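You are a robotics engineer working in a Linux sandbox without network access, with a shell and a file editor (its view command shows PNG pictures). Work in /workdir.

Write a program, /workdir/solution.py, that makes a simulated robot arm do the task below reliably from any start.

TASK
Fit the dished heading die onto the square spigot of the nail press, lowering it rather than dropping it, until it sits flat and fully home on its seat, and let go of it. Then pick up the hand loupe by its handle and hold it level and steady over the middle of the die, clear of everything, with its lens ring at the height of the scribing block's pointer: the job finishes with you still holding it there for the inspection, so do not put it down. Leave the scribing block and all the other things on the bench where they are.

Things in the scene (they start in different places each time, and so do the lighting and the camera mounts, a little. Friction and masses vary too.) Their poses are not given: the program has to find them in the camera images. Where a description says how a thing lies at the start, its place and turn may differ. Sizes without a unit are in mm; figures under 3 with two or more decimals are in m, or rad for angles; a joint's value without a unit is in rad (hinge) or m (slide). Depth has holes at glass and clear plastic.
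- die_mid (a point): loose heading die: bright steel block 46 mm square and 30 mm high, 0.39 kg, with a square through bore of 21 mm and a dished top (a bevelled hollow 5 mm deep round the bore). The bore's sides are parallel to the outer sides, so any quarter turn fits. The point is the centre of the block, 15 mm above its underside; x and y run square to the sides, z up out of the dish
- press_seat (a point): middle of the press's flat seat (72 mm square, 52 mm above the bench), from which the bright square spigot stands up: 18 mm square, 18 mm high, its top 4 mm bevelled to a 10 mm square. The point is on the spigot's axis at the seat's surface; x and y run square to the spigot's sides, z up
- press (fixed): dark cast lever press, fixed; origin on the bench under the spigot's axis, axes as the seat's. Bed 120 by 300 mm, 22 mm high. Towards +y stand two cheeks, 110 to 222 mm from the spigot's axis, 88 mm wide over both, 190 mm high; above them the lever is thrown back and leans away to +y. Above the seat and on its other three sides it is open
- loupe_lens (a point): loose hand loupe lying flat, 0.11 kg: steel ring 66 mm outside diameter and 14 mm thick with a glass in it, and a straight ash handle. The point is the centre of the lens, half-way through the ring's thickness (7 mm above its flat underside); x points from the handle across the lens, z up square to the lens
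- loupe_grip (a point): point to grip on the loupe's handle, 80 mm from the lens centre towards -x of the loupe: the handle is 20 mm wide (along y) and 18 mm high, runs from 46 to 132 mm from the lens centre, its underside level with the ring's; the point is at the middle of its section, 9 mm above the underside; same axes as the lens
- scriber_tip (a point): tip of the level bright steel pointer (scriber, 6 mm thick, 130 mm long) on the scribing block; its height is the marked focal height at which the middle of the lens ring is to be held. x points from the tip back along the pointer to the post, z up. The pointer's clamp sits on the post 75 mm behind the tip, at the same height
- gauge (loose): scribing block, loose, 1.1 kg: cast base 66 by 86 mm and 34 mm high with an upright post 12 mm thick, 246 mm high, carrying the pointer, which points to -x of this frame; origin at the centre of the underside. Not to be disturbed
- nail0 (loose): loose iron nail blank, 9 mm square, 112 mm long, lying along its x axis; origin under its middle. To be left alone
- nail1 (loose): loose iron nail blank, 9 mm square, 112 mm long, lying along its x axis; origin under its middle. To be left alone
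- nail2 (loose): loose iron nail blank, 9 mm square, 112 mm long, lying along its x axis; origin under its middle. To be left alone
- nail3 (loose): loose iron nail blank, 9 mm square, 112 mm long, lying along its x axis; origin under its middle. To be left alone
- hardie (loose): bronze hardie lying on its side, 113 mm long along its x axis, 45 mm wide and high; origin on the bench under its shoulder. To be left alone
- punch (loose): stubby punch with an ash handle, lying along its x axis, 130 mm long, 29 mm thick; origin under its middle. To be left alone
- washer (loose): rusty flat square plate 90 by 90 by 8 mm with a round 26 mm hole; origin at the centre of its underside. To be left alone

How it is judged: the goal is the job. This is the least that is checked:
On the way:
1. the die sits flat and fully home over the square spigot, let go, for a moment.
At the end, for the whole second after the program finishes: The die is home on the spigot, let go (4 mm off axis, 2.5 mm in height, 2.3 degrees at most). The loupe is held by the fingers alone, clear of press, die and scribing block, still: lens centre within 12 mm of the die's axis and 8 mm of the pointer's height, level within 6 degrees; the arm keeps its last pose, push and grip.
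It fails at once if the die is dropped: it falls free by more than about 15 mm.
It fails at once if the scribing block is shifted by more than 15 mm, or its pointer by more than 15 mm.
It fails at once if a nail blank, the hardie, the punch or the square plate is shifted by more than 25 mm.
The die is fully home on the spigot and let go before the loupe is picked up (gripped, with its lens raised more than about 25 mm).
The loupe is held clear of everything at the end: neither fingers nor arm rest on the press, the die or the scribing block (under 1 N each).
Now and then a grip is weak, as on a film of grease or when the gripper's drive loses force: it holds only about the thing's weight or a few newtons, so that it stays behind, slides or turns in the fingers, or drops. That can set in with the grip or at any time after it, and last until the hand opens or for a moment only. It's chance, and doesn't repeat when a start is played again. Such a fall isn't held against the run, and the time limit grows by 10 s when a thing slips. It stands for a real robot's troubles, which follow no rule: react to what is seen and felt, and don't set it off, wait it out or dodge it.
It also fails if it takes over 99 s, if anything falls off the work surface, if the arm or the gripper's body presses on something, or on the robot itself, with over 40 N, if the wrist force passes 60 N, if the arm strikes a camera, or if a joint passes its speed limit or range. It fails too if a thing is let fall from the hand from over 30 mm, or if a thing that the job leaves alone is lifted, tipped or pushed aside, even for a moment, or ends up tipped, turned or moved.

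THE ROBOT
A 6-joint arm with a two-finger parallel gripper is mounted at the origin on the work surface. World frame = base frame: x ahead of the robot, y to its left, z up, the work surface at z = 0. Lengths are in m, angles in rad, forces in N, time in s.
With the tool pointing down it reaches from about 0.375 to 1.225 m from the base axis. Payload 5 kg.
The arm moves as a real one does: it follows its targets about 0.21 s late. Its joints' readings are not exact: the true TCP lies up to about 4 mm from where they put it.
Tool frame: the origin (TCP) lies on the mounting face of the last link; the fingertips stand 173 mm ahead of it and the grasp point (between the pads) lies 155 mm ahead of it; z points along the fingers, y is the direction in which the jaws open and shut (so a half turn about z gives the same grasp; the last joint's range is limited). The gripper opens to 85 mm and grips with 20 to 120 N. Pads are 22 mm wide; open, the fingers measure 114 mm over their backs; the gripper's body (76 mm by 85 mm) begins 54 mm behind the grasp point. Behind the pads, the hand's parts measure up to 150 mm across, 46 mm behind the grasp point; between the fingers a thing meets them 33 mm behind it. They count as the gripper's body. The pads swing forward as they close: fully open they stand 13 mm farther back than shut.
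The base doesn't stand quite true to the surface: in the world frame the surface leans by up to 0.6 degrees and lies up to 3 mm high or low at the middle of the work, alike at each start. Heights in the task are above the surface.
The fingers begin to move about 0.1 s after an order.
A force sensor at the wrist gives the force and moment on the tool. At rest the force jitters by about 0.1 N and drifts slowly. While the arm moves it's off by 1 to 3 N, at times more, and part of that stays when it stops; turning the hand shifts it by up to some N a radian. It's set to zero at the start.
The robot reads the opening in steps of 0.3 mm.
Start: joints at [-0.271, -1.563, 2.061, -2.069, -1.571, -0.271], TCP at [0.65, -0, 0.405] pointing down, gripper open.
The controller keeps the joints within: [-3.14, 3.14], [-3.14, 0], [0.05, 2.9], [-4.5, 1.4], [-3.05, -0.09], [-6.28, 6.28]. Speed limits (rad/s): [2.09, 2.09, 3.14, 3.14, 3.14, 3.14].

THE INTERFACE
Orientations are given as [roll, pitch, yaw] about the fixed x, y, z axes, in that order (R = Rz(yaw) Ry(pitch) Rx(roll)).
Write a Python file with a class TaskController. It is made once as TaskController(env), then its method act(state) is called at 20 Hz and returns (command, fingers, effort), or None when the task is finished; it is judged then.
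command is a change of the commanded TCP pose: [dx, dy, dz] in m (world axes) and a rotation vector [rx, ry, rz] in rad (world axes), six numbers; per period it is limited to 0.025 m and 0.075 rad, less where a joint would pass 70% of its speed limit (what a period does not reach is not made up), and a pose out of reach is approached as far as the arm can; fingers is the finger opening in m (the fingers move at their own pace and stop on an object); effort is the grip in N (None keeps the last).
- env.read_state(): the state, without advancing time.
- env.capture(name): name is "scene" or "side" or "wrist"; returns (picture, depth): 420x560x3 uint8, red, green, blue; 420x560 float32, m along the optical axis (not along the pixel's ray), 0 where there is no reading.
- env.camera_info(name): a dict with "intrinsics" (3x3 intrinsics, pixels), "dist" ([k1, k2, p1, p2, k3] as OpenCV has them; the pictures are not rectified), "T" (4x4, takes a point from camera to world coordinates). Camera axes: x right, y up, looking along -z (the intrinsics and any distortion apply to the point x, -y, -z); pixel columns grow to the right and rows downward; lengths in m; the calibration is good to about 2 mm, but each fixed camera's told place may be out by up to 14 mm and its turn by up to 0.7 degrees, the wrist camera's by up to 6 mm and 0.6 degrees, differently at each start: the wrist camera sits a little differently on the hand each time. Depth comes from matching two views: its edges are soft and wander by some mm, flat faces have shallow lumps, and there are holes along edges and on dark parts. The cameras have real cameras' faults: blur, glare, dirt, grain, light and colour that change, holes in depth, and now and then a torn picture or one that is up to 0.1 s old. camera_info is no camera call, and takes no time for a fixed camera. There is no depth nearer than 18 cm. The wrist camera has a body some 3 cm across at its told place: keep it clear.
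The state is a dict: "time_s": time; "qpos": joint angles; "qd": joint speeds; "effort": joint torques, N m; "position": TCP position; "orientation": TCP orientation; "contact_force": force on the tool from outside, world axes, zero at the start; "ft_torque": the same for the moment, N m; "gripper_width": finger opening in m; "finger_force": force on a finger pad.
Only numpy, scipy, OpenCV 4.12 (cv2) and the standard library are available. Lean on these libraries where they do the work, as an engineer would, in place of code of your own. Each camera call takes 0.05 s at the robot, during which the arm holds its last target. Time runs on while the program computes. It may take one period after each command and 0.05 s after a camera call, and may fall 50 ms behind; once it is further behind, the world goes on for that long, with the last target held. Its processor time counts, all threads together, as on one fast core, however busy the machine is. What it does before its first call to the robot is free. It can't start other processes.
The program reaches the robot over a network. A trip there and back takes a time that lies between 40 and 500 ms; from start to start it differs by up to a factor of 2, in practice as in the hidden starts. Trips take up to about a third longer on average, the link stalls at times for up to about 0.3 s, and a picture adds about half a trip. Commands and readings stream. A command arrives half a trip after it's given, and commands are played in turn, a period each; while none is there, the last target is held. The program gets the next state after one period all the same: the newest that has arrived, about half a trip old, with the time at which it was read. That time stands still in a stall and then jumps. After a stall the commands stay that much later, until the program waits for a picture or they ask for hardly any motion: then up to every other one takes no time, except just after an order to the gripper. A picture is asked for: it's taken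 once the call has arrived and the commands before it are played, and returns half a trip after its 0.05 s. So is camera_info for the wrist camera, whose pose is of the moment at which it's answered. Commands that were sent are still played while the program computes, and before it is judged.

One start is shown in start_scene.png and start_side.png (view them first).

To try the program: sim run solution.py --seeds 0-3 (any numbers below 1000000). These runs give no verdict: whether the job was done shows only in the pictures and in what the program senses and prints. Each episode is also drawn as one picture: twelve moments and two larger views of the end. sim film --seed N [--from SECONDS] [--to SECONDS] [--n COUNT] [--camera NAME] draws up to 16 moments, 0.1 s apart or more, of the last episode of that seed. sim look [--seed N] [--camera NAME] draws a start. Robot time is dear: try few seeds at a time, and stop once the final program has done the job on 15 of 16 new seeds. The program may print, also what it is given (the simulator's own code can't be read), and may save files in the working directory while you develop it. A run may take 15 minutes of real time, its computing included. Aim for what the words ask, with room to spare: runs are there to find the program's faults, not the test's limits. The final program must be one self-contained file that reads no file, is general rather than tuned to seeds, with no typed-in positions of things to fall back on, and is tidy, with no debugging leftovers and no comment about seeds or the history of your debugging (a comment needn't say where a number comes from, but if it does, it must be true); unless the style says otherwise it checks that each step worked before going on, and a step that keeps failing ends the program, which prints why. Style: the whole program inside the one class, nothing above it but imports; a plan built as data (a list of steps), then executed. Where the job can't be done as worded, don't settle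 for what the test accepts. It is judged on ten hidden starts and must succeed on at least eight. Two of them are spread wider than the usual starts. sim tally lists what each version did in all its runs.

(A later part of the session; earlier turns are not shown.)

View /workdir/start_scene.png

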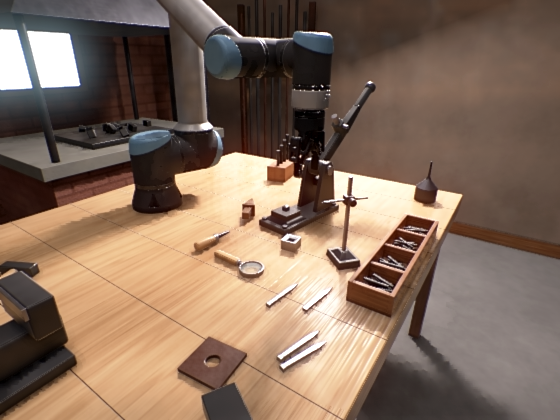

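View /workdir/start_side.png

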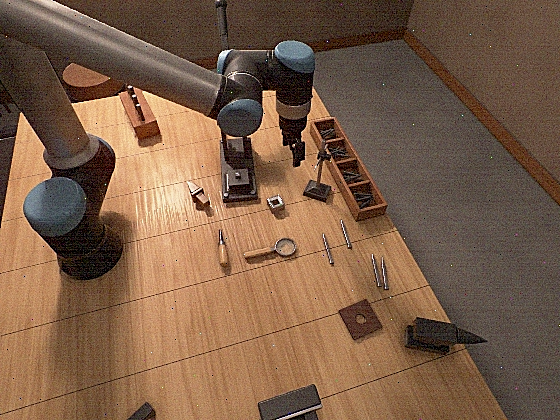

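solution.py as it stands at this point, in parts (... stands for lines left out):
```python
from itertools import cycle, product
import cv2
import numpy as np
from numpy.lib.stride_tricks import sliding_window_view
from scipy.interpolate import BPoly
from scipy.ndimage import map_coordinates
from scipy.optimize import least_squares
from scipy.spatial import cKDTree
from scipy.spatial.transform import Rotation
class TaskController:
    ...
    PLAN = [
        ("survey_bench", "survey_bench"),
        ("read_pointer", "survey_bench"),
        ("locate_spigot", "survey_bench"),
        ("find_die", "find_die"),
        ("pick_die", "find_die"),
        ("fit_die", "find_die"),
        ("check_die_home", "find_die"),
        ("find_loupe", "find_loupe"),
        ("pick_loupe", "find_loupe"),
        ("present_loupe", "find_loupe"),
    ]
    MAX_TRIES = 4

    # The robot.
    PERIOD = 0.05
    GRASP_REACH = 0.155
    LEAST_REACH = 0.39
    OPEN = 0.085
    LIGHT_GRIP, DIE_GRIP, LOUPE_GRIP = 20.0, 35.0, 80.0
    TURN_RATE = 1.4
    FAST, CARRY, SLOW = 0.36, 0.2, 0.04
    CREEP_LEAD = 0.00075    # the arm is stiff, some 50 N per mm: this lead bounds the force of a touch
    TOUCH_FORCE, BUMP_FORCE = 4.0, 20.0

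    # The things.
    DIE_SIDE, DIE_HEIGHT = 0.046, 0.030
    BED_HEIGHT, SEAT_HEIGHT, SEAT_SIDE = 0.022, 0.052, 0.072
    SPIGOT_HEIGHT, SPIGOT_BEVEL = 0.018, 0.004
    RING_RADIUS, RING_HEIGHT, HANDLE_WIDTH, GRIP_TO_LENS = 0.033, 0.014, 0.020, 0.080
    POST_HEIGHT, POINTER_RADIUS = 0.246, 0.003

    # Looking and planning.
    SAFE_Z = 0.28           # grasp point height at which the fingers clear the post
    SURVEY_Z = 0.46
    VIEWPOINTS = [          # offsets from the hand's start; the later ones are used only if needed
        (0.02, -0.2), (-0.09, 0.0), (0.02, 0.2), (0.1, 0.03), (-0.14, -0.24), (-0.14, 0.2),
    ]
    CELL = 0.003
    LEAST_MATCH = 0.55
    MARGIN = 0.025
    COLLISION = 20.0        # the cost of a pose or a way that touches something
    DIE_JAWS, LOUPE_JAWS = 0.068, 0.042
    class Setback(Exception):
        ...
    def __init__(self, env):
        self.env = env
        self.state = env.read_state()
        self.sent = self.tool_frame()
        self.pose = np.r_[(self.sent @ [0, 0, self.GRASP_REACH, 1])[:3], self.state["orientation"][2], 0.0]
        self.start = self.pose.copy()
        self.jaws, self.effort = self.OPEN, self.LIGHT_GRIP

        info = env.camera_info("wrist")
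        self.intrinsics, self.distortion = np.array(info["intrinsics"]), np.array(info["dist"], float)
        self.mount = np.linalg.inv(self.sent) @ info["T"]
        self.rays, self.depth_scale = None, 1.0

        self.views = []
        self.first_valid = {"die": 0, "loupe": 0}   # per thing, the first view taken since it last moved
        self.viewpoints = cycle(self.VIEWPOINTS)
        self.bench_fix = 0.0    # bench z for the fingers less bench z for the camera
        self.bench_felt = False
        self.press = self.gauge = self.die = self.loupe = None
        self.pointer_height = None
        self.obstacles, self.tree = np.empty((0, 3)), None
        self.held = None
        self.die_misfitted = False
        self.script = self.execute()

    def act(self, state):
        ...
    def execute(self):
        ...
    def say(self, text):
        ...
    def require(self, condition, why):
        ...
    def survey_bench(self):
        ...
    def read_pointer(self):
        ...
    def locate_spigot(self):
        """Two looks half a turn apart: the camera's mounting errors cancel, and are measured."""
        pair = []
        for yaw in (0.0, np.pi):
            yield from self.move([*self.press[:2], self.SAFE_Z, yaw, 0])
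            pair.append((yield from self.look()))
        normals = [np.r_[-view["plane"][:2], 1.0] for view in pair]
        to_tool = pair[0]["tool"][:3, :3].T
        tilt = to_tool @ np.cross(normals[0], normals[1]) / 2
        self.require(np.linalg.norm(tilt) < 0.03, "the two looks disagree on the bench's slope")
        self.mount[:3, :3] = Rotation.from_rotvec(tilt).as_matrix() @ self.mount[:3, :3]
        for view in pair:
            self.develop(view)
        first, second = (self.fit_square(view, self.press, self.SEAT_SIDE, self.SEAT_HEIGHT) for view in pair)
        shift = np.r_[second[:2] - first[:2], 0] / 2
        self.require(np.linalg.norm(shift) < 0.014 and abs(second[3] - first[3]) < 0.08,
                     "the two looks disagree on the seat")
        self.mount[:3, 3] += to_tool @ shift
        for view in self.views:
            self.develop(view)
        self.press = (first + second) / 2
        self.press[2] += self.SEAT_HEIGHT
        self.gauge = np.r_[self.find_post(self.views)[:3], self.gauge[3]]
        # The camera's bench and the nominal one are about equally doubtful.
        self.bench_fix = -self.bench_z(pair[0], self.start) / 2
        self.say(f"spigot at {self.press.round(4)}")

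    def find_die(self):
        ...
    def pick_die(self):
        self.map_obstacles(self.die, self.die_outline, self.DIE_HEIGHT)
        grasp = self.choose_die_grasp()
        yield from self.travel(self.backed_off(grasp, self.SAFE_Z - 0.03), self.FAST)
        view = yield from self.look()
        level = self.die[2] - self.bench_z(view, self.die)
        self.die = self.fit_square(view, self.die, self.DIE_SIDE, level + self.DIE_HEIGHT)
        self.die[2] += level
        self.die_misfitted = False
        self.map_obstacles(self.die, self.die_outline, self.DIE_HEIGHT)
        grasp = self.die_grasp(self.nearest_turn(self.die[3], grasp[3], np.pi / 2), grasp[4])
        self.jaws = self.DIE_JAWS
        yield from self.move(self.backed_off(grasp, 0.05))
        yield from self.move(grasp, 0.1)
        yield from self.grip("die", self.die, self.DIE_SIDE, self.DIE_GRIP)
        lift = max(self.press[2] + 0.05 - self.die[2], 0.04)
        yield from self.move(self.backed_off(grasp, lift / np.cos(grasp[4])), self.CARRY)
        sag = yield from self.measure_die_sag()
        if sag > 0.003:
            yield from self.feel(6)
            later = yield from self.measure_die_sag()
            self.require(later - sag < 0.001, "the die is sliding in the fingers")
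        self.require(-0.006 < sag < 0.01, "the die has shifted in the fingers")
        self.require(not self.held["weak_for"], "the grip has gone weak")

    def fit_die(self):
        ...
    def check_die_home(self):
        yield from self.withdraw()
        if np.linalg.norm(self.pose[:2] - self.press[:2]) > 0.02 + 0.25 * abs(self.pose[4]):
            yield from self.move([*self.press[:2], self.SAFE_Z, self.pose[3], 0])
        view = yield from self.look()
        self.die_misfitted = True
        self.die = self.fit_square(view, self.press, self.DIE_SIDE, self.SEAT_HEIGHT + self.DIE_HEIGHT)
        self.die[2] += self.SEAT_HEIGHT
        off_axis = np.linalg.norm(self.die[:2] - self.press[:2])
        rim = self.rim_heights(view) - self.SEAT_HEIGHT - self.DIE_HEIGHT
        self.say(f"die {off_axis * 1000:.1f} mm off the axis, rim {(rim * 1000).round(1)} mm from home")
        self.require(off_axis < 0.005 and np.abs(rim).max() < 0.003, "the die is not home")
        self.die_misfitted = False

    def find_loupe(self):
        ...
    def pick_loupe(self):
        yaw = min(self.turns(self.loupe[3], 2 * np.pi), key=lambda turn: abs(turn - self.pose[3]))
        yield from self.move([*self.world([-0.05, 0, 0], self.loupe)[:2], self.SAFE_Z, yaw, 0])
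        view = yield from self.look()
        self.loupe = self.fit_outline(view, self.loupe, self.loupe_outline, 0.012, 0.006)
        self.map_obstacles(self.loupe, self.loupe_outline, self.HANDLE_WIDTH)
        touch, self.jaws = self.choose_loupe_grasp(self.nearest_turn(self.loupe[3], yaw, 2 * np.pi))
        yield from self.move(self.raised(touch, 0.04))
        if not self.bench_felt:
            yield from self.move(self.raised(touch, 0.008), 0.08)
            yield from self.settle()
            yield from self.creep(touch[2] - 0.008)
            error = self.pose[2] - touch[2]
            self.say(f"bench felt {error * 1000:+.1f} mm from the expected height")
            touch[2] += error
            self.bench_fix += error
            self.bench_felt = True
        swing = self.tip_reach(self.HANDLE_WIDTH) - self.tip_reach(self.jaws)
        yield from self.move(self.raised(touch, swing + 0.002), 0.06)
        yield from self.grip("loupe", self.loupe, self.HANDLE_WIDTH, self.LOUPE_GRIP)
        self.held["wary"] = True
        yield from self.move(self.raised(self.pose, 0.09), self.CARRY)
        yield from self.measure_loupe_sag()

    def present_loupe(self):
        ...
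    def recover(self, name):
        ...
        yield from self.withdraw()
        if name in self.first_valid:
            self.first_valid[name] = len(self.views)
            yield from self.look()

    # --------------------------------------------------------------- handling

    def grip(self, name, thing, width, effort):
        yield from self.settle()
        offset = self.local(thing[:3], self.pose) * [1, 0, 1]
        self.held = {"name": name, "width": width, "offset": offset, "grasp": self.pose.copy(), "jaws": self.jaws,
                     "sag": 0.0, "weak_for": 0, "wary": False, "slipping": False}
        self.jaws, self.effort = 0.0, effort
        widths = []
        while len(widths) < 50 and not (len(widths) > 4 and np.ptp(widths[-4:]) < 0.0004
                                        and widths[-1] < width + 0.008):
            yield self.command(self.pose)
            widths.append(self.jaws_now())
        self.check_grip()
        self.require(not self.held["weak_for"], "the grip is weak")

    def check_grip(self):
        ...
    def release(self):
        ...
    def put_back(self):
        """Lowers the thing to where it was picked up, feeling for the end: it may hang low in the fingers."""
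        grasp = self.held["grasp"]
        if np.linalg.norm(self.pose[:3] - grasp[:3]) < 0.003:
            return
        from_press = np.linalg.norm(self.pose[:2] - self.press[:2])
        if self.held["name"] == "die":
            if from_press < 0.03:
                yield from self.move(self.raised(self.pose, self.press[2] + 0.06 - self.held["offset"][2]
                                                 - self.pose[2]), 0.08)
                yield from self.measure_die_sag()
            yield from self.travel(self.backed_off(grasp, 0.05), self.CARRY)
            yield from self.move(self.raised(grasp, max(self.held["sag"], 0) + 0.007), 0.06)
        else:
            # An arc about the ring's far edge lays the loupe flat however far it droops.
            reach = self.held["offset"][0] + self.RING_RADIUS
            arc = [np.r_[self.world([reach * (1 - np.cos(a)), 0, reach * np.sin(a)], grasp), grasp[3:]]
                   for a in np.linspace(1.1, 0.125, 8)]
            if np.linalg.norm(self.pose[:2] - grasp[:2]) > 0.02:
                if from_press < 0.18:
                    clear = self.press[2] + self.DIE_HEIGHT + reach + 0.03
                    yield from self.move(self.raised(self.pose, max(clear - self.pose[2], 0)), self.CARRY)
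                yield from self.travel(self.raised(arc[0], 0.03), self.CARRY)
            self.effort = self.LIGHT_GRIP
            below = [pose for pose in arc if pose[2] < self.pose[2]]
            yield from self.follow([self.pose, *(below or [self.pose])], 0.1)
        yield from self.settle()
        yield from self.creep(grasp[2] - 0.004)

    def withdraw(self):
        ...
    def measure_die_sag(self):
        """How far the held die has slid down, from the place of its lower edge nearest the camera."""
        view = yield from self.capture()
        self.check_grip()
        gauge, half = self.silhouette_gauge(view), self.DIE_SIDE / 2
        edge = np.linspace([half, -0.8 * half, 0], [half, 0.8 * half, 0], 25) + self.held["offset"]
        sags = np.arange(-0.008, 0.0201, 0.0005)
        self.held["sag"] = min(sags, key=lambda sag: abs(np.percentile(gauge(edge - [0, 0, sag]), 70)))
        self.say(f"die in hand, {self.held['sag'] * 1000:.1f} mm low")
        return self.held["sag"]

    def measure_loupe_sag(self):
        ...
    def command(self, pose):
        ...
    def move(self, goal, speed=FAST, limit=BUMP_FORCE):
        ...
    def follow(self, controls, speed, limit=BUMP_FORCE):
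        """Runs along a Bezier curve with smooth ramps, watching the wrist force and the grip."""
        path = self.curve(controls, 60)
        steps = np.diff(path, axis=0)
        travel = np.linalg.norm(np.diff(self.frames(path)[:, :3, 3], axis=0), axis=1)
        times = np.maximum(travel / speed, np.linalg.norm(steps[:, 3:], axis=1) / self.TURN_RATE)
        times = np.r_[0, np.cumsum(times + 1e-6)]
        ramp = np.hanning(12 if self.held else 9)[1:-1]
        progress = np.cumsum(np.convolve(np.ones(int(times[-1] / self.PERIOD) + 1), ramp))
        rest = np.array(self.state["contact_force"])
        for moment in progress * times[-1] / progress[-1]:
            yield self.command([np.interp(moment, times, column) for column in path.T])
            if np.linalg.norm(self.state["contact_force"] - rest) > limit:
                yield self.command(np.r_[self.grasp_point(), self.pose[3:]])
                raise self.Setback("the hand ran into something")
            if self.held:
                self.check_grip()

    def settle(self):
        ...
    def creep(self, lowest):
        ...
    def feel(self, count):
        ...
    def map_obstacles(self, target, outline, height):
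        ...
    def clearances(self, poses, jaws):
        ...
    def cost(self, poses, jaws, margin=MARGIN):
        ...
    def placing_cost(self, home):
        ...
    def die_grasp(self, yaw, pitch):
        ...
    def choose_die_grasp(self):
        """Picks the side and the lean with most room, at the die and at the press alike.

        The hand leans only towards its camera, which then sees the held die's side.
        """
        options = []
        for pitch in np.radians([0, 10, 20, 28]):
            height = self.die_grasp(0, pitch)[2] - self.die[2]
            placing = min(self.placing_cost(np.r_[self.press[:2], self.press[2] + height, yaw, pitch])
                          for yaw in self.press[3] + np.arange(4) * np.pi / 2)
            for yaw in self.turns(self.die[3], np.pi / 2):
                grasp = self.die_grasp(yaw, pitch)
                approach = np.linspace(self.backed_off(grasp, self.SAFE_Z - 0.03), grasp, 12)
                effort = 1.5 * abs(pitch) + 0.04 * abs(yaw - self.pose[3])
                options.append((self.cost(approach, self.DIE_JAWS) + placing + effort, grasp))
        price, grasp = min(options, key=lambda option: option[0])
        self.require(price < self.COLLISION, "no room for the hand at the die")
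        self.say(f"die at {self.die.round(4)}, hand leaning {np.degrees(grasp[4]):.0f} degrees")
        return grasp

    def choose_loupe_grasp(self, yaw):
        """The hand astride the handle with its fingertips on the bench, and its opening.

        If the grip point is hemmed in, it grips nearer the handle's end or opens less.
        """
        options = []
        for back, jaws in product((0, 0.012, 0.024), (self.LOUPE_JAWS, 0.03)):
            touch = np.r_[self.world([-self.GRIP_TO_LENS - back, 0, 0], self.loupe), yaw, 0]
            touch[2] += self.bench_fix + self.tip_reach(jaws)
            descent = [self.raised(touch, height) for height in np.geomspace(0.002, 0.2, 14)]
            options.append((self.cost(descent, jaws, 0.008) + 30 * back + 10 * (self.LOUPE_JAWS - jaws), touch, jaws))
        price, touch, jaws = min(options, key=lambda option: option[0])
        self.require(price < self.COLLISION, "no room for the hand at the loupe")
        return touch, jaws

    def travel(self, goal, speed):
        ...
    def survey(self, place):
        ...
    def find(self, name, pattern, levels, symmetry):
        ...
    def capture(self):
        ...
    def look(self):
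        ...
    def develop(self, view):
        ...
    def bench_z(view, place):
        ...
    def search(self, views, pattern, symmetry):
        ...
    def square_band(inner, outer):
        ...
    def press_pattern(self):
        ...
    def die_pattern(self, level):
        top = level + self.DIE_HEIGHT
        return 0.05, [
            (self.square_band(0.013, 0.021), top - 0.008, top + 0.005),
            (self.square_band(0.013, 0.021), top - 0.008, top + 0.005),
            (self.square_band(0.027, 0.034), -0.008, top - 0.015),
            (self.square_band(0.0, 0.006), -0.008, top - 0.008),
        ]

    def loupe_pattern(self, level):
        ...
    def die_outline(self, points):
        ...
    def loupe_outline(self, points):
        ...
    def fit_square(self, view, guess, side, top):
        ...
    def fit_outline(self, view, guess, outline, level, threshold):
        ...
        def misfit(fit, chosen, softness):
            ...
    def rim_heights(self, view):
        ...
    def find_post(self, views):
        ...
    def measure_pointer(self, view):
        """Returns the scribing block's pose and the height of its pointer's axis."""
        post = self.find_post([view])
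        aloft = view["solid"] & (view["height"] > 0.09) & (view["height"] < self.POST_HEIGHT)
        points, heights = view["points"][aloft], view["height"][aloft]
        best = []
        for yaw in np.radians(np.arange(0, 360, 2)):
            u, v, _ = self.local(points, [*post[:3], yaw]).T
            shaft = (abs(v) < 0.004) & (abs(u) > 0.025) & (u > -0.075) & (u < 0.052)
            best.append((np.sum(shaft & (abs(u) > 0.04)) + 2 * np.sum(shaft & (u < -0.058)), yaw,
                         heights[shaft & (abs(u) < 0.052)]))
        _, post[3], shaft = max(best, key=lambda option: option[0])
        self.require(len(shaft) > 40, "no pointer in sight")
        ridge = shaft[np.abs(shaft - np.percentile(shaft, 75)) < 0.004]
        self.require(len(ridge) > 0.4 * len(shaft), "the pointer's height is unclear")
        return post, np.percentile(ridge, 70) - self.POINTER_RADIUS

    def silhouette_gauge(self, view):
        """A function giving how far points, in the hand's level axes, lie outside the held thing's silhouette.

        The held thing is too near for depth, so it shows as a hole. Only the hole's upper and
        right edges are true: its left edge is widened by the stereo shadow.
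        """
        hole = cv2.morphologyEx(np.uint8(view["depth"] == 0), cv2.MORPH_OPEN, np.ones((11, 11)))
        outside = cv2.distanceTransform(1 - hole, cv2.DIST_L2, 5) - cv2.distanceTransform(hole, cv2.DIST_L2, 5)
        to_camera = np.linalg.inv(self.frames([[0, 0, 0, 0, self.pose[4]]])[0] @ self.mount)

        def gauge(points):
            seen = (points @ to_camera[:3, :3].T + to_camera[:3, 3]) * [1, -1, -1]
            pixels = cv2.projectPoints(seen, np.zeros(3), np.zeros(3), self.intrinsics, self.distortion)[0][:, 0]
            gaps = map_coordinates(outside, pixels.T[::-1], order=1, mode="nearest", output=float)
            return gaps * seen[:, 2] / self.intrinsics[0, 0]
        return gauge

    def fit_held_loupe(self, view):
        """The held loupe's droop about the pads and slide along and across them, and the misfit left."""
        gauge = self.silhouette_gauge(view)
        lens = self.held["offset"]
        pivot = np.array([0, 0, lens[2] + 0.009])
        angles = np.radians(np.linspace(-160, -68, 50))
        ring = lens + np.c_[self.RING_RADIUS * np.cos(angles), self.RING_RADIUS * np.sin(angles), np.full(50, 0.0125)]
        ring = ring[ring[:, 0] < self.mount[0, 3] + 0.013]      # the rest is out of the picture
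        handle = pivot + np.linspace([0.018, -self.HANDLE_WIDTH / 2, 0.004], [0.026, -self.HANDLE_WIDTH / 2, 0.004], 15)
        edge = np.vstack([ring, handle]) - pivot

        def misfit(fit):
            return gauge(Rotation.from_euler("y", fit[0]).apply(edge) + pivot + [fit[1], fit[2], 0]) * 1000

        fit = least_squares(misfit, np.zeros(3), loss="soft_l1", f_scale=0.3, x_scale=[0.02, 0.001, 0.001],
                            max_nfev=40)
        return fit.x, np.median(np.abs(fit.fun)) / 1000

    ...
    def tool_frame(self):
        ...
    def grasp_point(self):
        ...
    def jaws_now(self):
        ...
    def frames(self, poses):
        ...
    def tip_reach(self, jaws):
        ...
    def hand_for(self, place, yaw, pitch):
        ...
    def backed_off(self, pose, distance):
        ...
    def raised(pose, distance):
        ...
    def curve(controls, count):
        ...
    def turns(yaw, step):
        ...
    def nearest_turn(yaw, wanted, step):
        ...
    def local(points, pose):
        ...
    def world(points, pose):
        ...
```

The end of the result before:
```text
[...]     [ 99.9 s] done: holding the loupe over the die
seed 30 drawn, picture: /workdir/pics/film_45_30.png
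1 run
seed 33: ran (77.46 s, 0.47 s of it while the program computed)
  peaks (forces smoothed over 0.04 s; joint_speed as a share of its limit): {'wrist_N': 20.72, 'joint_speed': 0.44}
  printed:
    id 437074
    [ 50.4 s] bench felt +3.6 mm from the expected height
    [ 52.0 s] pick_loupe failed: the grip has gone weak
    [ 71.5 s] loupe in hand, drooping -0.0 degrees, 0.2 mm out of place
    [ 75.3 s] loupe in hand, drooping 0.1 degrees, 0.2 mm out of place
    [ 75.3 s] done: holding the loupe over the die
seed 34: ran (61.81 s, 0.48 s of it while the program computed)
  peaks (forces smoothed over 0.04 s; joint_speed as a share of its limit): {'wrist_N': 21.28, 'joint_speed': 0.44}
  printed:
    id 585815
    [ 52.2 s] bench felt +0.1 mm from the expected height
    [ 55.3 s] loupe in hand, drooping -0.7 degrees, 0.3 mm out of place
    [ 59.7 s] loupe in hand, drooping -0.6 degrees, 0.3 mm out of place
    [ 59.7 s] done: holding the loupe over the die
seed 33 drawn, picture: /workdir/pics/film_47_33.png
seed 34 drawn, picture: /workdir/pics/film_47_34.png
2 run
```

```bash
cd /workdir; python3 - <<'E'
import pickle,numpy as np
np.set_printoptions(precision=3,suppress=True,linewidth=200)
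D=pickle.load(open('/workdir/data/r589404.pkl','rb'))
for k,(st,p,j,e,h) in enumerate(D['log']):
    t=st['time_s']
    if (62.5<t<98 and k%10==0) or 79.2<t<80.3: print(round(t,2),p,st['position'][2].round(4),st['contact_force'].round(1),round(st['gripper_width'],4),round(st['finger_force'],1),j,e)
E
sim film --seed 30 --from 62 --to 97 --n 16 --camera wrist
```

```text
62.84 [ 0.415  0.167  0.02  -0.468  0.   ] 0.1792 [ 0.9  0.7 -0.3] 0.0299 0.0 0.03 80.0
63.34 [ 0.415  0.167  0.02  -0.468  0.   ] 0.1749 [ 0.9  0.5 -0.3] 0.0299 0.0 0.0 80.0
63.84 [ 0.415  0.167  0.025 -0.468  0.   ] 0.1749 [1.  0.5 0.3] 0.0198 5.2 0.0 80.0
64.34 [ 0.415  0.167  0.036 -0.468  0.   ] 0.1872 [ 0.8  0.3 -1.3] 0.0192 26.6 0.0 20.0
64.84 [ 0.415  0.167  0.035 -0.468  0.   ] 0.1905 [ 0.7  1.  -1.4] 0.0192 26.6 0.0 20.0
65.34 [ 0.415  0.167  0.034 -0.468  0.   ] 0.1897 [ 0.7  0.6 -1.5] 0.0192 26.6 0.0 20.0
65.84 [ 0.415  0.167  0.033 -0.468  0.   ] 0.1888 [ 1.   0.7 -1.1] 0.0192 26.6 0.0 20.0
66.34 [ 0.415  0.167  0.032 -0.468  0.   ] 0.1878 [ 0.7  0.4 -1.6] 0.0192 26.6 0.0 20.0
66.84 [ 0.415  0.167  0.031 -0.468  0.   ] 0.1869 [ 0.7  0.7 -1.6] 0.0192 26.6 0.0 20.0
67.34 [ 0.415  0.167  0.03  -0.468  0.   ] 0.1859 [ 0.6  0.2 -1.4] 0.0192 26.6 0.0 20.0
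67.84 [ 0.415  0.167  0.029 -0.468  0.   ] 0.185 [ 0.9  0.6 -1.5] 0.0192 26.6 0.0 20.0
68.34 [ 0.415  0.167  0.028 -0.468  0.   ] 0.1841 [ 0.9  0.7 -1.4] 0.0192 26.6 0.0 20.0
68.84 [ 0.415  0.167  0.027 -0.468  0.   ] 0.1831 [ 0.7  0.3 -1.3] 0.0192 26.6 0.0 20.0
69.34 [ 0.415  0.167  0.027 -0.468  0.   ] 0.1822 [ 0.9  0.6 -1.2] 0.0192 26.6 0.0 20.0
69.84 [ 0.415  0.167  0.026 -0.468  0.   ] 0.1812 [ 1.1  0.8 -1.4] 0.0192 26.6 0.0 20.0
70.34 [ 0.415  0.167  0.025 -0.468  0.   ] 0.1803 [ 0.9  0.4 -1.1] 0.0192 26.6 0.0 20.0
70.84 [ 0.415  0.167  0.024 -0.468  0.   ] 0.1794 [ 0.9  0.8 -1. ] 0.0192 26.6 0.0 20.0
71.34 [ 0.415  0.167  0.023 -0.468  0.   ] 0.1784 [ 0.7  0.4 -1.1] 0.0192 26.6 0.0 20.0
71.83 [ 0.415  0.167  0.023 -0.468  0.   ] 0.1778 [-3.   0.6 11.7] 0.0192 28.2 0.0 20.0
72.34 [ 0.415  0.167  0.023 -0.468  0.   ] 0.178 [ 0.7  0.7 -1. ] 0.0192 26.7 0.03 20.0
72.84 [ 0.415  0.167  0.109 -0.468  0.   ] 0.1806 [ 1.   0.8 -1.2] 0.0299 0.0 0.03 20.0
73.34 [ 0.415  0.167  0.27  -0.468  0.   ] 0.3014 [ 0.2  0.5 -0.9] 0.0299 0.0 0.03 20.0
73.84 [ 0.415  0.167  0.28  -0.468  0.   ] 0.4272 [0.4 1.4 0.7] 0.0383 0.0 0.085 20.0
74.72 [ 0.434  0.158  0.28  -0.49   0.   ] 0.435 [ 0.9  0.2 -0.1] 0.085 0.0 0.085 20.0
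75.22 [ 0.463  0.143  0.28  -0.524  0.   ] 0.4352 [1.3 0.  0. ] 0.085 0.0 0.085 20.0
76.05 [ 0.462  0.144  0.277 -0.523  0.   ] 0.435 [ 0.7  0.9 -0.2] 0.085 0.0 0.03 20.0
76.55 [ 0.431  0.161  0.126 -0.484  0.   ] 0.4004 [1.5 0.1 0.6] 0.0396 0.0 0.03 20.0
77.05 [ 0.416  0.168  0.056 -0.467  0.   ] 0.2458 [ 0.6  1.5 -2.4] 0.0299 0.0 0.03 20.0
77.55 [ 0.416  0.168  0.029 -0.467  0.   ] 0.2048 [ 1.1  0.7 -0.4] 0.0299 0.0 0.03 20.0
78.05 [ 0.416  0.168  0.02  -0.467  0.   ] 0.179 [ 0.8  1.  -0. ] 0.0299 0.0 0.03 20.0
78.55 [ 0.416  0.168  0.02  -0.467  0.   ] 0.1749 [ 0.8  0.6 -0. ] 0.0299 0.0 0.0 80.0
79.05 [ 0.416  0.168  0.025 -0.467  0.   ] 0.1752 [-4.9 -6.8 15.8] 0.0181 77.8 0.0 80.0
79.25 [ 0.416  0.168  0.052 -0.467  0.   ] 0.1754 [-0.9 -5.1 -1.7] 0.0181 78.0 0.0 80.0
79.3 [ 0.416  0.168  0.06  -0.467  0.   ] 0.1762 [-1.6 -3.9 -2.9] 0.0178 78.0 0.0 80.0
79.35 [ 0.416  0.168  0.069 -0.467  0.   ] 0.1778 [-1.6 -3.7 -3.1] 0.0178 78.0 0.0 80.0
79.39 [ 0.416  0.168  0.078 -0.467  0.   ] 0.18 [-1.4 -3.7 -3. ] 0.0178 78.0 0.0 80.0
79.45 [ 0.416  0.168  0.087 -0.467  0.   ] 0.1844 [-1.1 -3.3 -3.3] 0.0178 78.0 0.0 80.0
79.5 [ 0.416  0.168  0.094 -0.467  0.   ] 0.1895 [-1.1 -3.4 -3.2] 0.0178 78.0 0.0 80.0
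79.55 [ 0.416  0.168  0.1   -0.467  0.   ] 0.1956 [-0.2 -2.5 -2.7] 0.0178 78.0 0.0 80.0
79.6 [ 0.416  0.168  0.105 -0.467  0.   ] 0.2027 [ 0.8  0.7 -2.2] 0.0178 78.3 0.0 80.0
79.65 [ 0.416  0.168  0.048 -0.467  0.   ] 0.2104 [ 0.4  0.6 -2. ] 0.0178 78.3 0.0 80.0
79.7 [ 0.416  0.168  0.048 -0.467  0.   ] 0.2184 [ 0.8  1.2 -1.6] 0.0178 78.3 0.0 20.0
79.75 [ 0.416  0.168  0.047 -0.467  0.   ] 0.2264 [ 1.1  0.7 -1.3] 0.0178 78.3 0.0 20.0
79.8 [ 0.416  0.168  0.047 -0.467  0.   ] 0.2341 [ 0.5  0.7 -0.5] 0.0178 78.3 0.0 20.0
79.85 [ 0.416  0.168  0.046 -0.467  0.   ] 0.2407 [0.8 0.5 1.9] 0.0178 78.3 0.0 20.0
79.89 [ 0.416  0.168  0.044 -0.467  0.   ] 0.243 [1.  0.6 3. ] 0.0178 78.3 0.0 20.0
79.95 [ 0.416  0.168  0.042 -0.467  0.   ] 0.2384 [1.6 0.5 0.9] 0.0178 78.3 0.0 20.0
80.0 [ 0.417  0.168  0.041 -0.467  0.   ] 0.2304 [ 0.7  1.  -1.8] 0.0178 78.3 0.0 20.0
80.05 [ 0.417  0.168  0.039 -0.467  0.   ] 0.2222 [ 0.9  0.4 -2.4] 0.0178 78.3 0.0 20.0
80.1 [ 0.417  0.168  0.038 -0.467  0.   ] 0.2156 [ 0.7  0.5 -1.9] 0.0178 78.3 0.0 20.0
80.15 [ 0.417  0.168  0.037 -0.467  0.   ] 0.2104 [ 0.9  0.9 -1.9] 0.0178 78.3 0.0 20.0
80.19 [ 0.417  0.168  0.037 -0.467  0.   ] 0.207 [ 0.9  1.2 -2. ] 0.0178 78.3 0.0 20.0
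80.25 [ 0.417  0.168  0.037 -0.467  0.   ] 0.2031 [ 0.8  1.1 -2. ] 0.0178 78.3 0.0 20.0
80.55 [ 0.417  0.168  0.037 -0.467  0.   ] 0.1932 [-1.1 -2.3 -1.4] 0.0178 78.2 0.0 20.0
81.05 [ 0.417  0.168  0.036 -0.467  0.   ] 0.1918 [-1.4 -3.5  0.1] 0.0178 78.3 0.0 20.0
81.55 [ 0.417  0.168  0.035 -0.467  0.   ] 0.1906 [-1.5 -4.  -0.1] 0.0178 78.3 0.0 20.0
82.05 [ 0.417  0.168  0.034 -0.467  0.   ] 0.1895 [-1.5 -4.  -0.3] 0.0178 78.4 0.0 20.0
82.55 [ 0.417  0.168  0.033 -0.467  0.   ] 0.1885 [-1.7 -4.4  0.3] 0.0178 78.4 0.0 20.0
83.04 [ 0.417  0.168  0.032 -0.467  0.   ] 0.1874 [-1.7 -4.7  0.2] 0.0178 78.4 0.0 20.0
83.54 [ 0.417  0.168  0.031 -0.467  0.   ] 0.1864 [-2.1 -4.7  0.2] 0.0178 78.4 0.0 20.0
84.05 [ 0.417  0.168  0.03  -0.467  0.   ] 0.1853 [-2.1 -4.6  0.2] 0.0178 78.4 0.0 20.0
84.55 [ 0.417  0.168  0.029 -0.467  0.   ] 0.1842 [-2.2 -4.8  0.1] 0.0178 78.4 0.0 20.0
85.04 [ 0.417  0.168  0.027 -0.467  0.   ] 0.1831 [-1.8 -5.1 -0. ] 0.0178 78.4 0.0 20.0
85.54 [ 0.417  0.168  0.026 -0.467  0.   ] 0.1821 [-2.1 -5.2 -0.1] 0.0178 78.4 0.0 20.0
86.05 [ 0.417  0.168  0.025 -0.467  0.   ] 0.181 [-1.8 -5.   0.1] 0.0178 78.4 0.0 20.0
86.55 [ 0.417  0.168  0.024 -0.467  0.   ] 0.1799 [-2.1 -5.   0.3] 0.0178 78.4 0.0 20.0
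87.05 [ 0.417  0.168  0.023 -0.467  0.   ] 0.1788 [-2.3 -5.2  0.2] 0.0178 78.4 0.0 20.0
87.54 [ 0.417  0.168  0.022 -0.467  0.   ] 0.1777 [-1.9 -5.1  0.1] 0.0178 78.4 0.0 20.0
88.05 [ 0.417  0.168  0.021 -0.467  0.   ] 0.1766 [-2.  -4.9 -0.1] 0.0178 78.4 0.0 20.0
88.41 [ 0.417  0.168  0.02  -0.467  0.   ] 0.1758 [-1.7 -4.7  0. ] 0.0178 78.4 0.0 20.0
89.05 [ 0.417  0.168  0.021 -0.467  0.   ] 0.1751 [-12.5  -6.2  27.5] 0.0181 82.2 0.0 20.0
89.55 [ 0.417  0.168  0.021 -0.467  0.   ] 0.1755 [ 0.6  0.7 -0.3] 0.0292 0.0 0.03 20.0
90.04 [ 0.417  0.168  0.142 -0.467  0.   ] 0.1835 [ 0.7  0.2 -1.4] 0.0299 0.0 0.03 20.0
90.55 [ 0.417  0.168  0.279 -0.467  0.   ] 0.3256 [ 1.2  0.4 -0.6] 0.0299 0.0 0.03 20.0
91.05 [ 0.417  0.168  0.28  -0.467  0.   ] 0.4309 [0.3 0.6 0.2] 0.0494 0.0 0.085 20.0
91.9 [ 0.445  0.153  0.28  -0.502  0.   ] 0.435 [ 1.1  0.7 -0.2] 0.085 0.0 0.085 20.0
92.4 [ 0.463  0.143  0.28  -0.524  0.   ] 0.4351 [1.3 0.5 0.1] 0.085 0.0 0.085 20.0
93.25 [ 0.461  0.145  0.27  -0.522  0.   ] 0.435 [1.  0.9 0.3] 0.085 0.0 0.03 20.0
93.76 [ 0.428  0.162  0.109 -0.494  0.   ] 0.3869 [ 1.5 -0.6  0.4] 0.0319 0.0 0.03 20.0
94.25 [ 0.417  0.168  0.054 -0.485  0.   ] 0.2386 [ 0.2  1.  -1.6] 0.0299 0.0 0.03 20.0
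94.76 [ 0.417  0.168  0.026 -0.485  0.   ] 0.2026 [0.6 0.9 0.3] 0.0299 0.0 0.03 20.0
95.26 [ 0.417  0.168  0.02  -0.485  0.   ] 0.1779 [0.9 0.8 0.1] 0.0299 0.0 0.03 20.0
95.76 [ 0.417  0.168  0.02  -0.485  0.   ] 0.1749 [0.8 0.7 0. ] 0.0286 0.0 0.0 80.0
96.26 [ 0.417  0.168  0.03  -0.485  0.   ] 0.1752 [-4.9 -5.5 15.5] 0.0181 77.9 0.0 80.0
96.76 [ 0.417  0.168  0.105 -0.485  0.   ] 0.2028 [ 0.7  0.4 -2.2] 0.0178 78.3 0.0 80.0
97.26 [ 0.417  0.168  0.11  -0.485  0.   ] 0.261 [ 0.6  0.6 -1. ] 0.0178 78.3 0.0 80.0
picture: /workdir/pics/part_5_30.png
```

```bash
cd /workdir; python3 - <<'E'
exec(open('ed.py').read())
rep('''            if np.linalg.norm(self.state["contact_force"] - rest) > limit:
''','''            force = self.state["contact_force"]
            if np.linalg.norm(force - rest) > limit and np.linalg.norm(force) > np.linalg.norm(rest):
''')
rep("            self.effort = self.LIGHT_GRIP\n","")
rep("*(below or [self.pose])], 0.1)","*(below or [self.pose])], 0.1, limit=35.0)")
rep("LIGHT_GRIP, DIE_GRIP, LOUPE_GRIP = 20.0, 35.0, 80.0","DIE_GRIP, LOUPE_GRIP = 35.0, 80.0")
rep("self.OPEN, self.LIGHT_GRIP","self.OPEN, self.DIE_GRIP")
rep("SPIGOT_HEIGHT, SPIGOT_BEVEL = 0.018, 0.004","SPIGOT_HEIGHT = 0.018")
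rep("yield from self.move(self.raised(touch, 0.04))","yield from self.travel(self.raised(touch, 0.04), self.FAST)")
rep("        self.die_misfitted = False\n        self.script","        self.die_misfitted = False  # the die failed its check on the seat and must be picked up again\n        self.script")
rep('f"spigot at {self.press.round(4)}"','f"spigot at {(self.press[:3] * 1000).round()} mm"')
rep('f"die at {self.die.round(4)}, hand','f"die at {(self.die[:3] * 1000).round()} mm, hand')
rep('''        if np.linalg.norm(self.pose[:2] - self.press[:2]) > 0.02 + 0.25 * abs(self.pose[4]):
''','''        on_seat = self.backed_off(self.pose, (self.press[2] - self.pose[2]) / np.cos(self.pose[4]))
        if np.linalg.norm(on_seat[:2] - self.press[:2]) > 0.03:
''')
rep("on_seat = self.backed_off(self.pose, (self.press","aim = self.backed_off(self.pose, (self.press"); rep("norm(on_seat[:2] - self.press[:2]) > 0.03","norm(aim[:2] - self.press[:2]) > 0.03")
rep('''            (self.square_band(0.013, 0.021), top - 0.008, top + 0.005),
            (self.square_band(0.013, 0.021), top - 0.008, top + 0.005),
''','''            rim, rim,           # counts double
''')
rep("        top = level + self.DIE_HEIGHT\n","        top = level + self.DIE_HEIGHT\n        rim = (self.square_band(0.013, 0.021), top - 0.008, top + 0.005)\n")
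rep('''                yield from self.move(self.raised(self.pose, self.press[2] + 0.06 - self.held["offset"][2]
                                                 - self.pose[2]), 0.08)
''','''                clear = self.press[2] + 0.06 - self.held["offset"][2]
                yield from self.move(self.raised(self.pose, clear - self.pose[2]), 0.08)
''')
rep("        self.held = None\n        self.die_mis","        self.held = None        # what is in the fingers, and how: see grip()\n        self.die_mis")
rep('''    def grip(self, name, thing, width, effort):
''','''    def grip(self, name, thing, width, effort):
        """Closes on a thing and notes its offset from the grasp point, in the hand's level axes."""
''')
rep("        best = []\n        for yaw in np.radians(np.arange(0, 360, 2))","        options = []\n        for yaw in np.radians(np.arange(0, 360, 2))")
rep('''            best.append((np.sum(shaft & (abs(u) > 0.04)) + 2 * np.sum(shaft & (u < -0.058)), yaw,
                         heights[shaft & (abs(u) < 0.052)]))
        _, post[3], shaft = max(best,''','''            support = np.sum(shaft & (abs(u) > 0.04)) + 2 * np.sum(shaft & (u < -0.058))
            options.append((support, yaw, heights[shaft & (abs(u) < 0.052)]))
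        _, post[3], shaft = max(options,''')
s=s.replace("silhouette_gauge","silhouette_distance").replace("def gauge(points)","def beyond(points)").replace("        return gauge\n","        return beyond\n").replace("gauge, half = self.sil","beyond, half = self.sil").replace("        gauge = self.sil","        beyond = self.sil").replace("percentile(gauge(","percentile(beyond(").replace("return gauge(Rot","return beyond(Rot")
save()
E
sed -n 300,470p solution.py; awk 'length>120' solution.py; sim run solution.py --seeds 100-107 | grep -v -E "spigot at"
```

```text
            yield from self.look()

    # --------------------------------------------------------------- handling

    def grip(self, name, thing, width, effort):
        """Closes on a thing and notes its offset from the grasp point, in the hand's level axes."""
        yield from self.settle()
        offset = self.local(thing[:3], self.pose) * [1, 0, 1]
        self.held = {"name": name, "width": width, "offset": offset, "grasp": self.pose.copy(), "jaws": self.jaws,
                     "sag": 0.0, "weak_for": 0, "wary": False, "slipping": False}
        self.jaws, self.effort = 0.0, effort
        widths = []
        while len(widths) < 50 and not (len(widths) > 4 and np.ptp(widths[-4:]) < 0.0004
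                                        and widths[-1] < width + 0.008):
            yield self.command(self.pose)
            widths.append(self.jaws_now())
        self.check_grip()
        self.require(not self.held["weak_for"], "the grip is weak")

    def check_grip(self):
        """The thing must be between the fingers; if wary, a lasting loss of force stops the move too."""
        held = self.held
        self.require(abs(self.jaws_now() - held["width"]) < 0.005,
                     f"the {held['name']} is not in the fingers ({self.jaws_now() * 1000:.1f} mm apart)")
        held["weak_for"] = held["weak_for"] + 1 if self.state["finger_force"] < 0.5 * self.effort else 0
        self.require(not held["wary"] or held["weak_for"] < 5, "the grip has gone weak")

    def release(self):
        self.jaws, self.held = self.held["jaws"], None
        for _ in range(40):
            yield self.command(self.pose)
            if self.jaws_now() > self.jaws - 0.003:
                return
        raise self.Setback("the fingers do not open")

    def put_back(self):
        """Lowers the thing to where it was picked up, feeling for the end: it may hang low in the fingers."""
        grasp = self.held["grasp"]
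        if np.linalg.norm(self.pose[:3] - grasp[:3]) < 0.003:
            return
        from_press = np.linalg.norm(self.pose[:2] - self.press[:2])
        if self.held["name"] == "die":
            if from_press < 0.03:
                clear = self.press[2] + 0.06 - self.held["offset"][2]
                yield from self.move(self.raised(self.pose, clear - self.pose[2]), 0.08)
                yield from self.measure_die_sag()
            yield from self.travel(self.backed_off(grasp, 0.05), self.CARRY)
            yield from self.move(self.raised(grasp, max(self.held["sag"], 0) + 0.007), 0.06)
        else:
            # An arc about the ring's far edge lays the loupe flat however far it droops.
            reach = self.held["offset"][0] + self.RING_RADIUS
            arc = [np.r_[self.world([reach * (1 - np.cos(a)), 0, reach * np.sin(a)], grasp), grasp[3:]]
                   for a in np.linspace(1.1, 0.125, 8)]
            if np.linalg.norm(self.pose[:2] - grasp[:2]) > 0.02:
                if from_press < 0.18:
                    clear = self.press[2] + self.DIE_HEIGHT + reach + 0.03
                    yield from self.move(self.raised(self.pose, max(clear - self.pose[2], 0)), self.CARRY)
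                yield from self.travel(self.raised(arc[0], 0.03), self.CARRY)
            below = [pose for pose in arc if pose[2] < self.pose[2]]
            yield from self.follow([self.pose, *(below or [self.pose])], 0.1, limit=35.0)
        yield from self.settle()
        yield from self.creep(grasp[2] - 0.004)

    def withdraw(self):
        if self.pose[2] < self.SAFE_Z - 0.01:
            distance = (self.SAFE_Z - self.pose[2]) / np.cos(self.pose[4])
            yield from self.move(self.backed_off(self.pose, distance), limit=np.inf)
        self.jaws = self.OPEN

    def measure_die_sag(self):
        """How far the held die has slid down, from the place of its lower edge nearest the camera."""
        view = yield from self.capture()
        self.check_grip()
        beyond, half = self.silhouette_distance(view), self.DIE_SIDE / 2
        edge = np.linspace([half, -0.8 * half, 0], [half, 0.8 * half, 0], 25) + self.held["offset"]
        sags = np.arange(-0.008, 0.0201, 0.0005)
        self.held["sag"] = min(sags, key=lambda sag: abs(np.percentile(beyond(edge - [0, 0, sag]), 70)))
        self.say(f"die in hand, {self.held['sag'] * 1000:.1f} mm low")
        return self.held["sag"]

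    def measure_loupe_sag(self):
        """Checks that the held loupe is level and in its place, and notes how low its lens hangs."""
        for _ in range(2):
            view = yield from self.capture()
            self.check_grip()
            (droop, along, across), misfit = self.fit_held_loupe(view)
            self.say(f"loupe in hand, drooping {np.degrees(droop):.1f} degrees, "
                     f"{np.hypot(along, across) * 1000:.1f} mm out of place")
            if misfit < 0.0008 and abs(droop) < np.radians(3) and np.hypot(along, across) < 0.005:
                self.held["sag"] = max(droop - np.radians(0.7), 0) * self.held["offset"][0]
                return
        raise self.Setback("the loupe has shifted in the fingers")

    # ----------------------------------------------------------------- motion

    def command(self, pose):
        """The command that takes the target to a hand pose, within one period's limits."""
        self.pose = np.array(pose, float)
        goal = self.frames([self.pose])[0]
        shift = goal[:3, 3] - self.sent[:3, 3]
        turn = Rotation.from_matrix(goal[:3, :3] @ self.sent[:3, :3].T).as_rotvec()
        shift *= 0.024 / max(np.linalg.norm(shift), 0.024)
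        turn *= 0.074 / max(np.linalg.norm(turn), 0.074)
        self.sent[:3, 3] += shift
        self.sent[:3, :3] = Rotation.from_rotvec(turn).as_matrix() @ self.sent[:3, :3]
        return np.r_[shift, turn], self.jaws, self.effort

    def move(self, goal, speed=FAST, limit=BUMP_FORCE):
        yield from self.follow([self.pose, goal], speed, limit)

    def follow(self, controls, speed, limit=BUMP_FORCE):
        """Runs along a Bezier curve with smooth ramps, watching the wrist force and the grip."""
        path = self.curve(controls, 60)
        steps = np.diff(path, axis=0)
        travel = np.linalg.norm(np.diff(self.frames(path)[:, :3, 3], axis=0), axis=1)
        times = np.maximum(travel / speed, np.linalg.norm(steps[:, 3:], axis=1) / self.TURN_RATE)
        times = np.r_[0, np.cumsum(times + 1e-6)]
        ramp = np.hanning(12 if self.held else 9)[1:-1]
        progress = np.cumsum(np.convolve(np.ones(int(times[-1] / self.PERIOD) + 1), ramp))
        rest = np.array(self.state["contact_force"])
        for moment in progress * times[-1] / progress[-1]:
            yield self.command([np.interp(moment, times, column) for column in path.T])
            force = self.state["contact_force"]
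            if np.linalg.norm(force - rest) > limit and np.linalg.norm(force) > np.linalg.norm(rest):
                yield self.command(np.r_[self.grasp_point(), self.pose[3:]])
                raise self.Setback("the hand ran into something")
            if self.held:
                self.check_grip()

    def settle(self):
        """Waits for the arm to reach its target, and makes up for motion that it cut short."""
        for count in range(1, 61):
            yield self.command(self.pose)
            tool = self.tool_frame()
            if (np.linalg.norm(tool[:3, 3] - self.sent[:3, 3]) < 0.0006
                    and np.linalg.norm(tool[:3, :3] - self.sent[:3, :3]) < 0.004):
                return
            if count == 35 and np.abs(self.state["qd"]).max() < 0.005:
                self.sent = tool
        raise self.Setback("the arm does not reach its target")

    def creep(self, lowest):
        """Lowers the hand, its target never far below its reading, to a touch; returns the peak force."""
        rest = np.mean((yield from self.feel(3)), axis=0)
        for _ in range(500):
            z = self.grasp_point()[2]
            if self.state["contact_force"][2] - rest[2] > self.TOUCH_FORCE:
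                self.pose[2] = z + 0.0003
                return max((yield from self.feel(8)) - rest, key=np.linalg.norm)
            self.require(z > lowest, "nothing was felt where it should be")
            if self.held:
                self.check_grip()
            self.pose[2] = min(z - self.CREEP_LEAD, self.pose[2])
            yield self.command(self.pose)
        raise self.Setback("the hand does not go down")

    def feel(self, count):
        forces = []
        for _ in range(count):
            yield self.command(self.pose)
            forces.append(self.state["contact_force"])
        return np.array(forces)

    # --------------------------------------------------------------- planning

    def map_obstacles(self, target, outline, height):
        """Collects what the hand must keep off: all that was seen but the target, and the known tall shapes."""
        for view in self.views:
            if not view["mapped"]:
                view["mapped"] = True
                points = view["points"][view["solid"] & (view["height"] > 0.007)][::2]
seed 100: ran (60.54 s, 0.54 s of it while the program computed)
  peaks (forces smoothed over 0.04 s; joint_speed as a share of its limit): {'wrist_N': 20.55, 'joint_speed': 0.44}
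  printed:
    [  9.3 s] pointer 192.9 mm above the bench
    [ 14.8 s] die at [585. -44.   2.] mm, hand leaning 0 degrees
    [ 22.1 s] die in hand, 1.0 mm low
    [ 25.5 s] die in hand, 1.0 mm low
    [ 36.6 s] die touched +0.6 mm from the seat's expected height
    [ 39.0 s] die 1.2 mm off the axis, rim [ 0.  -0.1 -0.1  0.3] mm from home
    [ 51.2 s] bench felt +0.2 mm from the expected height
    [ 54.4 s] loupe in hand, drooping -0.3 degrees, 1.0 mm out of place
    [ 59.1 s] loupe in hand, drooping -0.3 degrees, 1.2 mm out of place
    [ 59.1 s] done: holding the loupe over the die
seed 101: ran (53.39 s, 0.55 s of it while the program computed)
  peaks (forces smoothed over 0.04 s; joint_speed as a share of its limit): {'wrist_N': 13.85, 'joint_speed': 0.44}
  printed:
    [  8.6 s] pointer 167.9 mm above the bench
    [ 13.6 s] die at [ 552. -143.    3.] mm, hand leaning 0 degrees
    [ 20.3 s] die in hand, 1.0 mm low
    [ 22.9 s] die in hand, 0.0 mm low
    [ 33.1 s] die touched +0.2 mm from the seat's expected height
    [ 35.4 s] die 1.3 mm off the axis, rim [-0.1 -0.1 -0.1  0.3] mm from home
    [ 45.2 s] bench felt +0.7 mm from the expected height
    [ 48.1 s] loupe in hand, drooping 1.0 degrees, 0.6 mm out of place
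    [ 52.0 s] loupe in hand, drooping 1.0 degrees, 0.6 mm out of place
    [ 52.0 s] done: holding the loupe over the die
seed 102: ran (54.96 s, 0.51 s of it while the program computed)
  peaks (forces smoothed over 0.04 s; joint_speed as a share of its limit): {'wrist_N': 14.61, 'joint_speed': 0.44}
  printed:
    [  9.6 s] pointer 189.7 mm above the bench
    [ 15.2 s] die at [507.  -5.  -5.] mm, hand leaning 0 degrees
    [ 22.4 s] die in hand, -0.5 mm low
    [ 25.0 s] die in hand, -0.5 mm low
    [ 35.9 s] die touched +0.6 mm from the seat's expected height
    [ 38.3 s] die 0.8 mm off the axis, rim [-0.1 -0.  -0.1  0. ] mm from home
    [ 46.5 s] bench felt +4.6 mm from the expected height
    [ 49.8 s] loupe in hand, drooping 1.0 degrees, 0.9 mm out of place
    [ 53.6 s] loupe in hand, drooping 0.9 degrees, 0.9 mm out of place
    [ 53.6 s] done: holding the loupe over the die
seed 103: ran (57.67 s, 0.48 s of it while the program computed)
  peaks (forces smoothed over 0.04 s; joint_speed as a share of its limit): {'wrist_N': 16.15, 'joint_speed': 0.44}
  printed:
    [  9.1 s] pointer 162.3 mm above the bench
    [ 14.3 s] die at [ 648. -200.    2.] mm, hand leaning 0 degrees
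    [ 21.5 s] die in hand, 1.0 mm low
    [ 24.4 s] die in hand, 1.0 mm low
    [ 35.5 s] die touched +0.2 mm from the seat's expected height
    [ 37.9 s] die 1.6 mm off the axis, rim [-0.4  0.  -0.2  0.5] mm from home
    [ 49.7 s] bench felt +2.0 mm from the expected height
    [ 52.9 s] loupe in hand, drooping 0.6 degrees, 1.0 mm out of place
    [ 56.3 s] loupe in hand, drooping 0.6 degrees, 1.2 mm out of place
    [ 56.3 s] done: holding the loupe over the die
seed 104: ran (56.66 s, 0.49 s of it while the program computed)
  peaks (forces smoothed over 0.04 s; joint_speed as a share of its limit): {'wrist_N': 20.12, 'joint_speed': 0.44}
  printed:
    [  9.0 s] pointer 166.8 mm above the bench
    [ 14.6 s] die at [462. -67.   2.] mm, hand leaning 0 degrees
    [ 21.7 s] die in hand, 1.0 mm low
    [ 24.5 s] die in hand, 0.0 mm low
    [ 34.7 s] die touched +0.5 mm from the seat's expected height
    [ 36.9 s] die 1.3 mm off the axis, rim [-0.3 -0.2  0.   0.4] mm from home
    [ 48.5 s] bench felt -0.4 mm from the expected height
    [ 51.6 s] loupe in hand, drooping 0.2 degrees, 0.5 mm out of place
    [ 55.3 s] loupe in hand, drooping 0.2 degrees, 0.6 mm out of place
    [ 55.3 s] done: holding the loupe over the die
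seed 105: ran (51.89 s, 0.53 s of it while the program computed)
  peaks (forces smoothed over 0.04 s; joint_speed as a share of its limit): {'wrist_N': 11.97, 'joint_speed': 0.44}
  printed:
    [  8.6 s] pointer 170.3 mm above the bench
    [ 14.1 s] die at [ 615. -110.    3.] mm, hand leaning 0 degrees
    [ 20.8 s] die in hand, 1.5 mm low
    [ 23.2 s] die in hand, 1.0 mm low
    [ 33.6 s] die touched +0.4 mm from the seat's expected height
    [ 35.8 s] die 1.5 mm off the axis, rim [-0.  -0.2 -0.1 -0. ] mm from home
    [ 44.3 s] bench felt +2.4 mm from the expected height
    [ 47.3 s] loupe in hand, drooping 2.1 degrees, 1.1 mm out of place
    [ 50.5 s] loupe in hand, drooping 2.0 degrees, 1.1 mm out of place
    [ 50.5 s] done: holding the loupe over the die
seed 106: ran (64.46 s, 0.5 s of it while the program computed)
  peaks (forces smoothed over 0.04 s; joint_speed as a share of its limit): {'wrist_N': 21.98, 'joint_speed': 0.44}
  printed:
    [ 10.3 s] pointer 181.1 mm above the bench
    [ 15.9 s] die at [ 690. -209.    6.] mm, hand leaning 0 degrees
    [ 23.6 s] die in hand, 1.0 mm low
    [ 26.6 s] die in hand, 1.0 mm low
    [ 39.5 s] die touched +0.3 mm from the seat's expected height
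    [ 42.0 s] die 0.2 mm off the axis, rim [ 0.2 -0.3 -0.4 -0.1] mm from home
    [ 56.3 s] bench felt -0.2 mm from the expected height
    [ 59.8 s] loupe in hand, drooping 0.1 degrees, 0.8 mm out of place
    [ 63.0 s] loupe in hand, drooping -0.0 degrees, 0.9 mm out of place
    [ 63.0 s] done: holding the loupe over the die
seed 107: ran (59.3 s, 0.53 s of it while the program computed)
  peaks (forces smoothed over 0.04 s; joint_speed as a share of its limit): {'wrist_N': 16.07, 'joint_speed': 0.49}
  printed:
    [  9.5 s] pointer 163.4 mm above the bench
    [ 15.3 s] die at [ 618. -128.   -0.] mm, hand leaning 0 degrees
    [ 22.9 s] die in hand, 3.0 mm low
    [ 23.6 s] die in hand, 3.0 mm low
    [ 26.9 s] die in hand, 2.5 mm low
    [ 39.2 s] die touched +0.3 mm from the seat's expected height
    [ 41.6 s] die 2.0 mm off the axis, rim [-0.4 -0.1  0.2  0.2] mm from home
    [ 50.7 s] bench felt +3.1 mm from the expected height
    [ 53.9 s] loupe in hand, drooping 1.9 degrees, 1.5 mm out of place
    [ 57.9 s] loupe in hand, drooping 1.8 degrees, 1.4 mm out of place
    [ 57.9 s] done: holding the loupe over the die
seed 100 drawn, picture: /workdir/pics/film_55_100.png
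seed 101 drawn, picture: /workdir/pics/film_55_101.png
seed 102 drawn, picture: /workdir/pics/film_55_102.png
seed 103 drawn, picture: /workdir/pics/film_55_103.png
seed 104 drawn, picture: /workdir/pics/film_55_104.png
seed 105 drawn, picture: /workdir/pics/film_55_105.png
seed 106 drawn, picture: /workdir/pics/film_55_106.png
seed 107 drawn, picture: /workdir/pics/film_55_107.png
8 run
```

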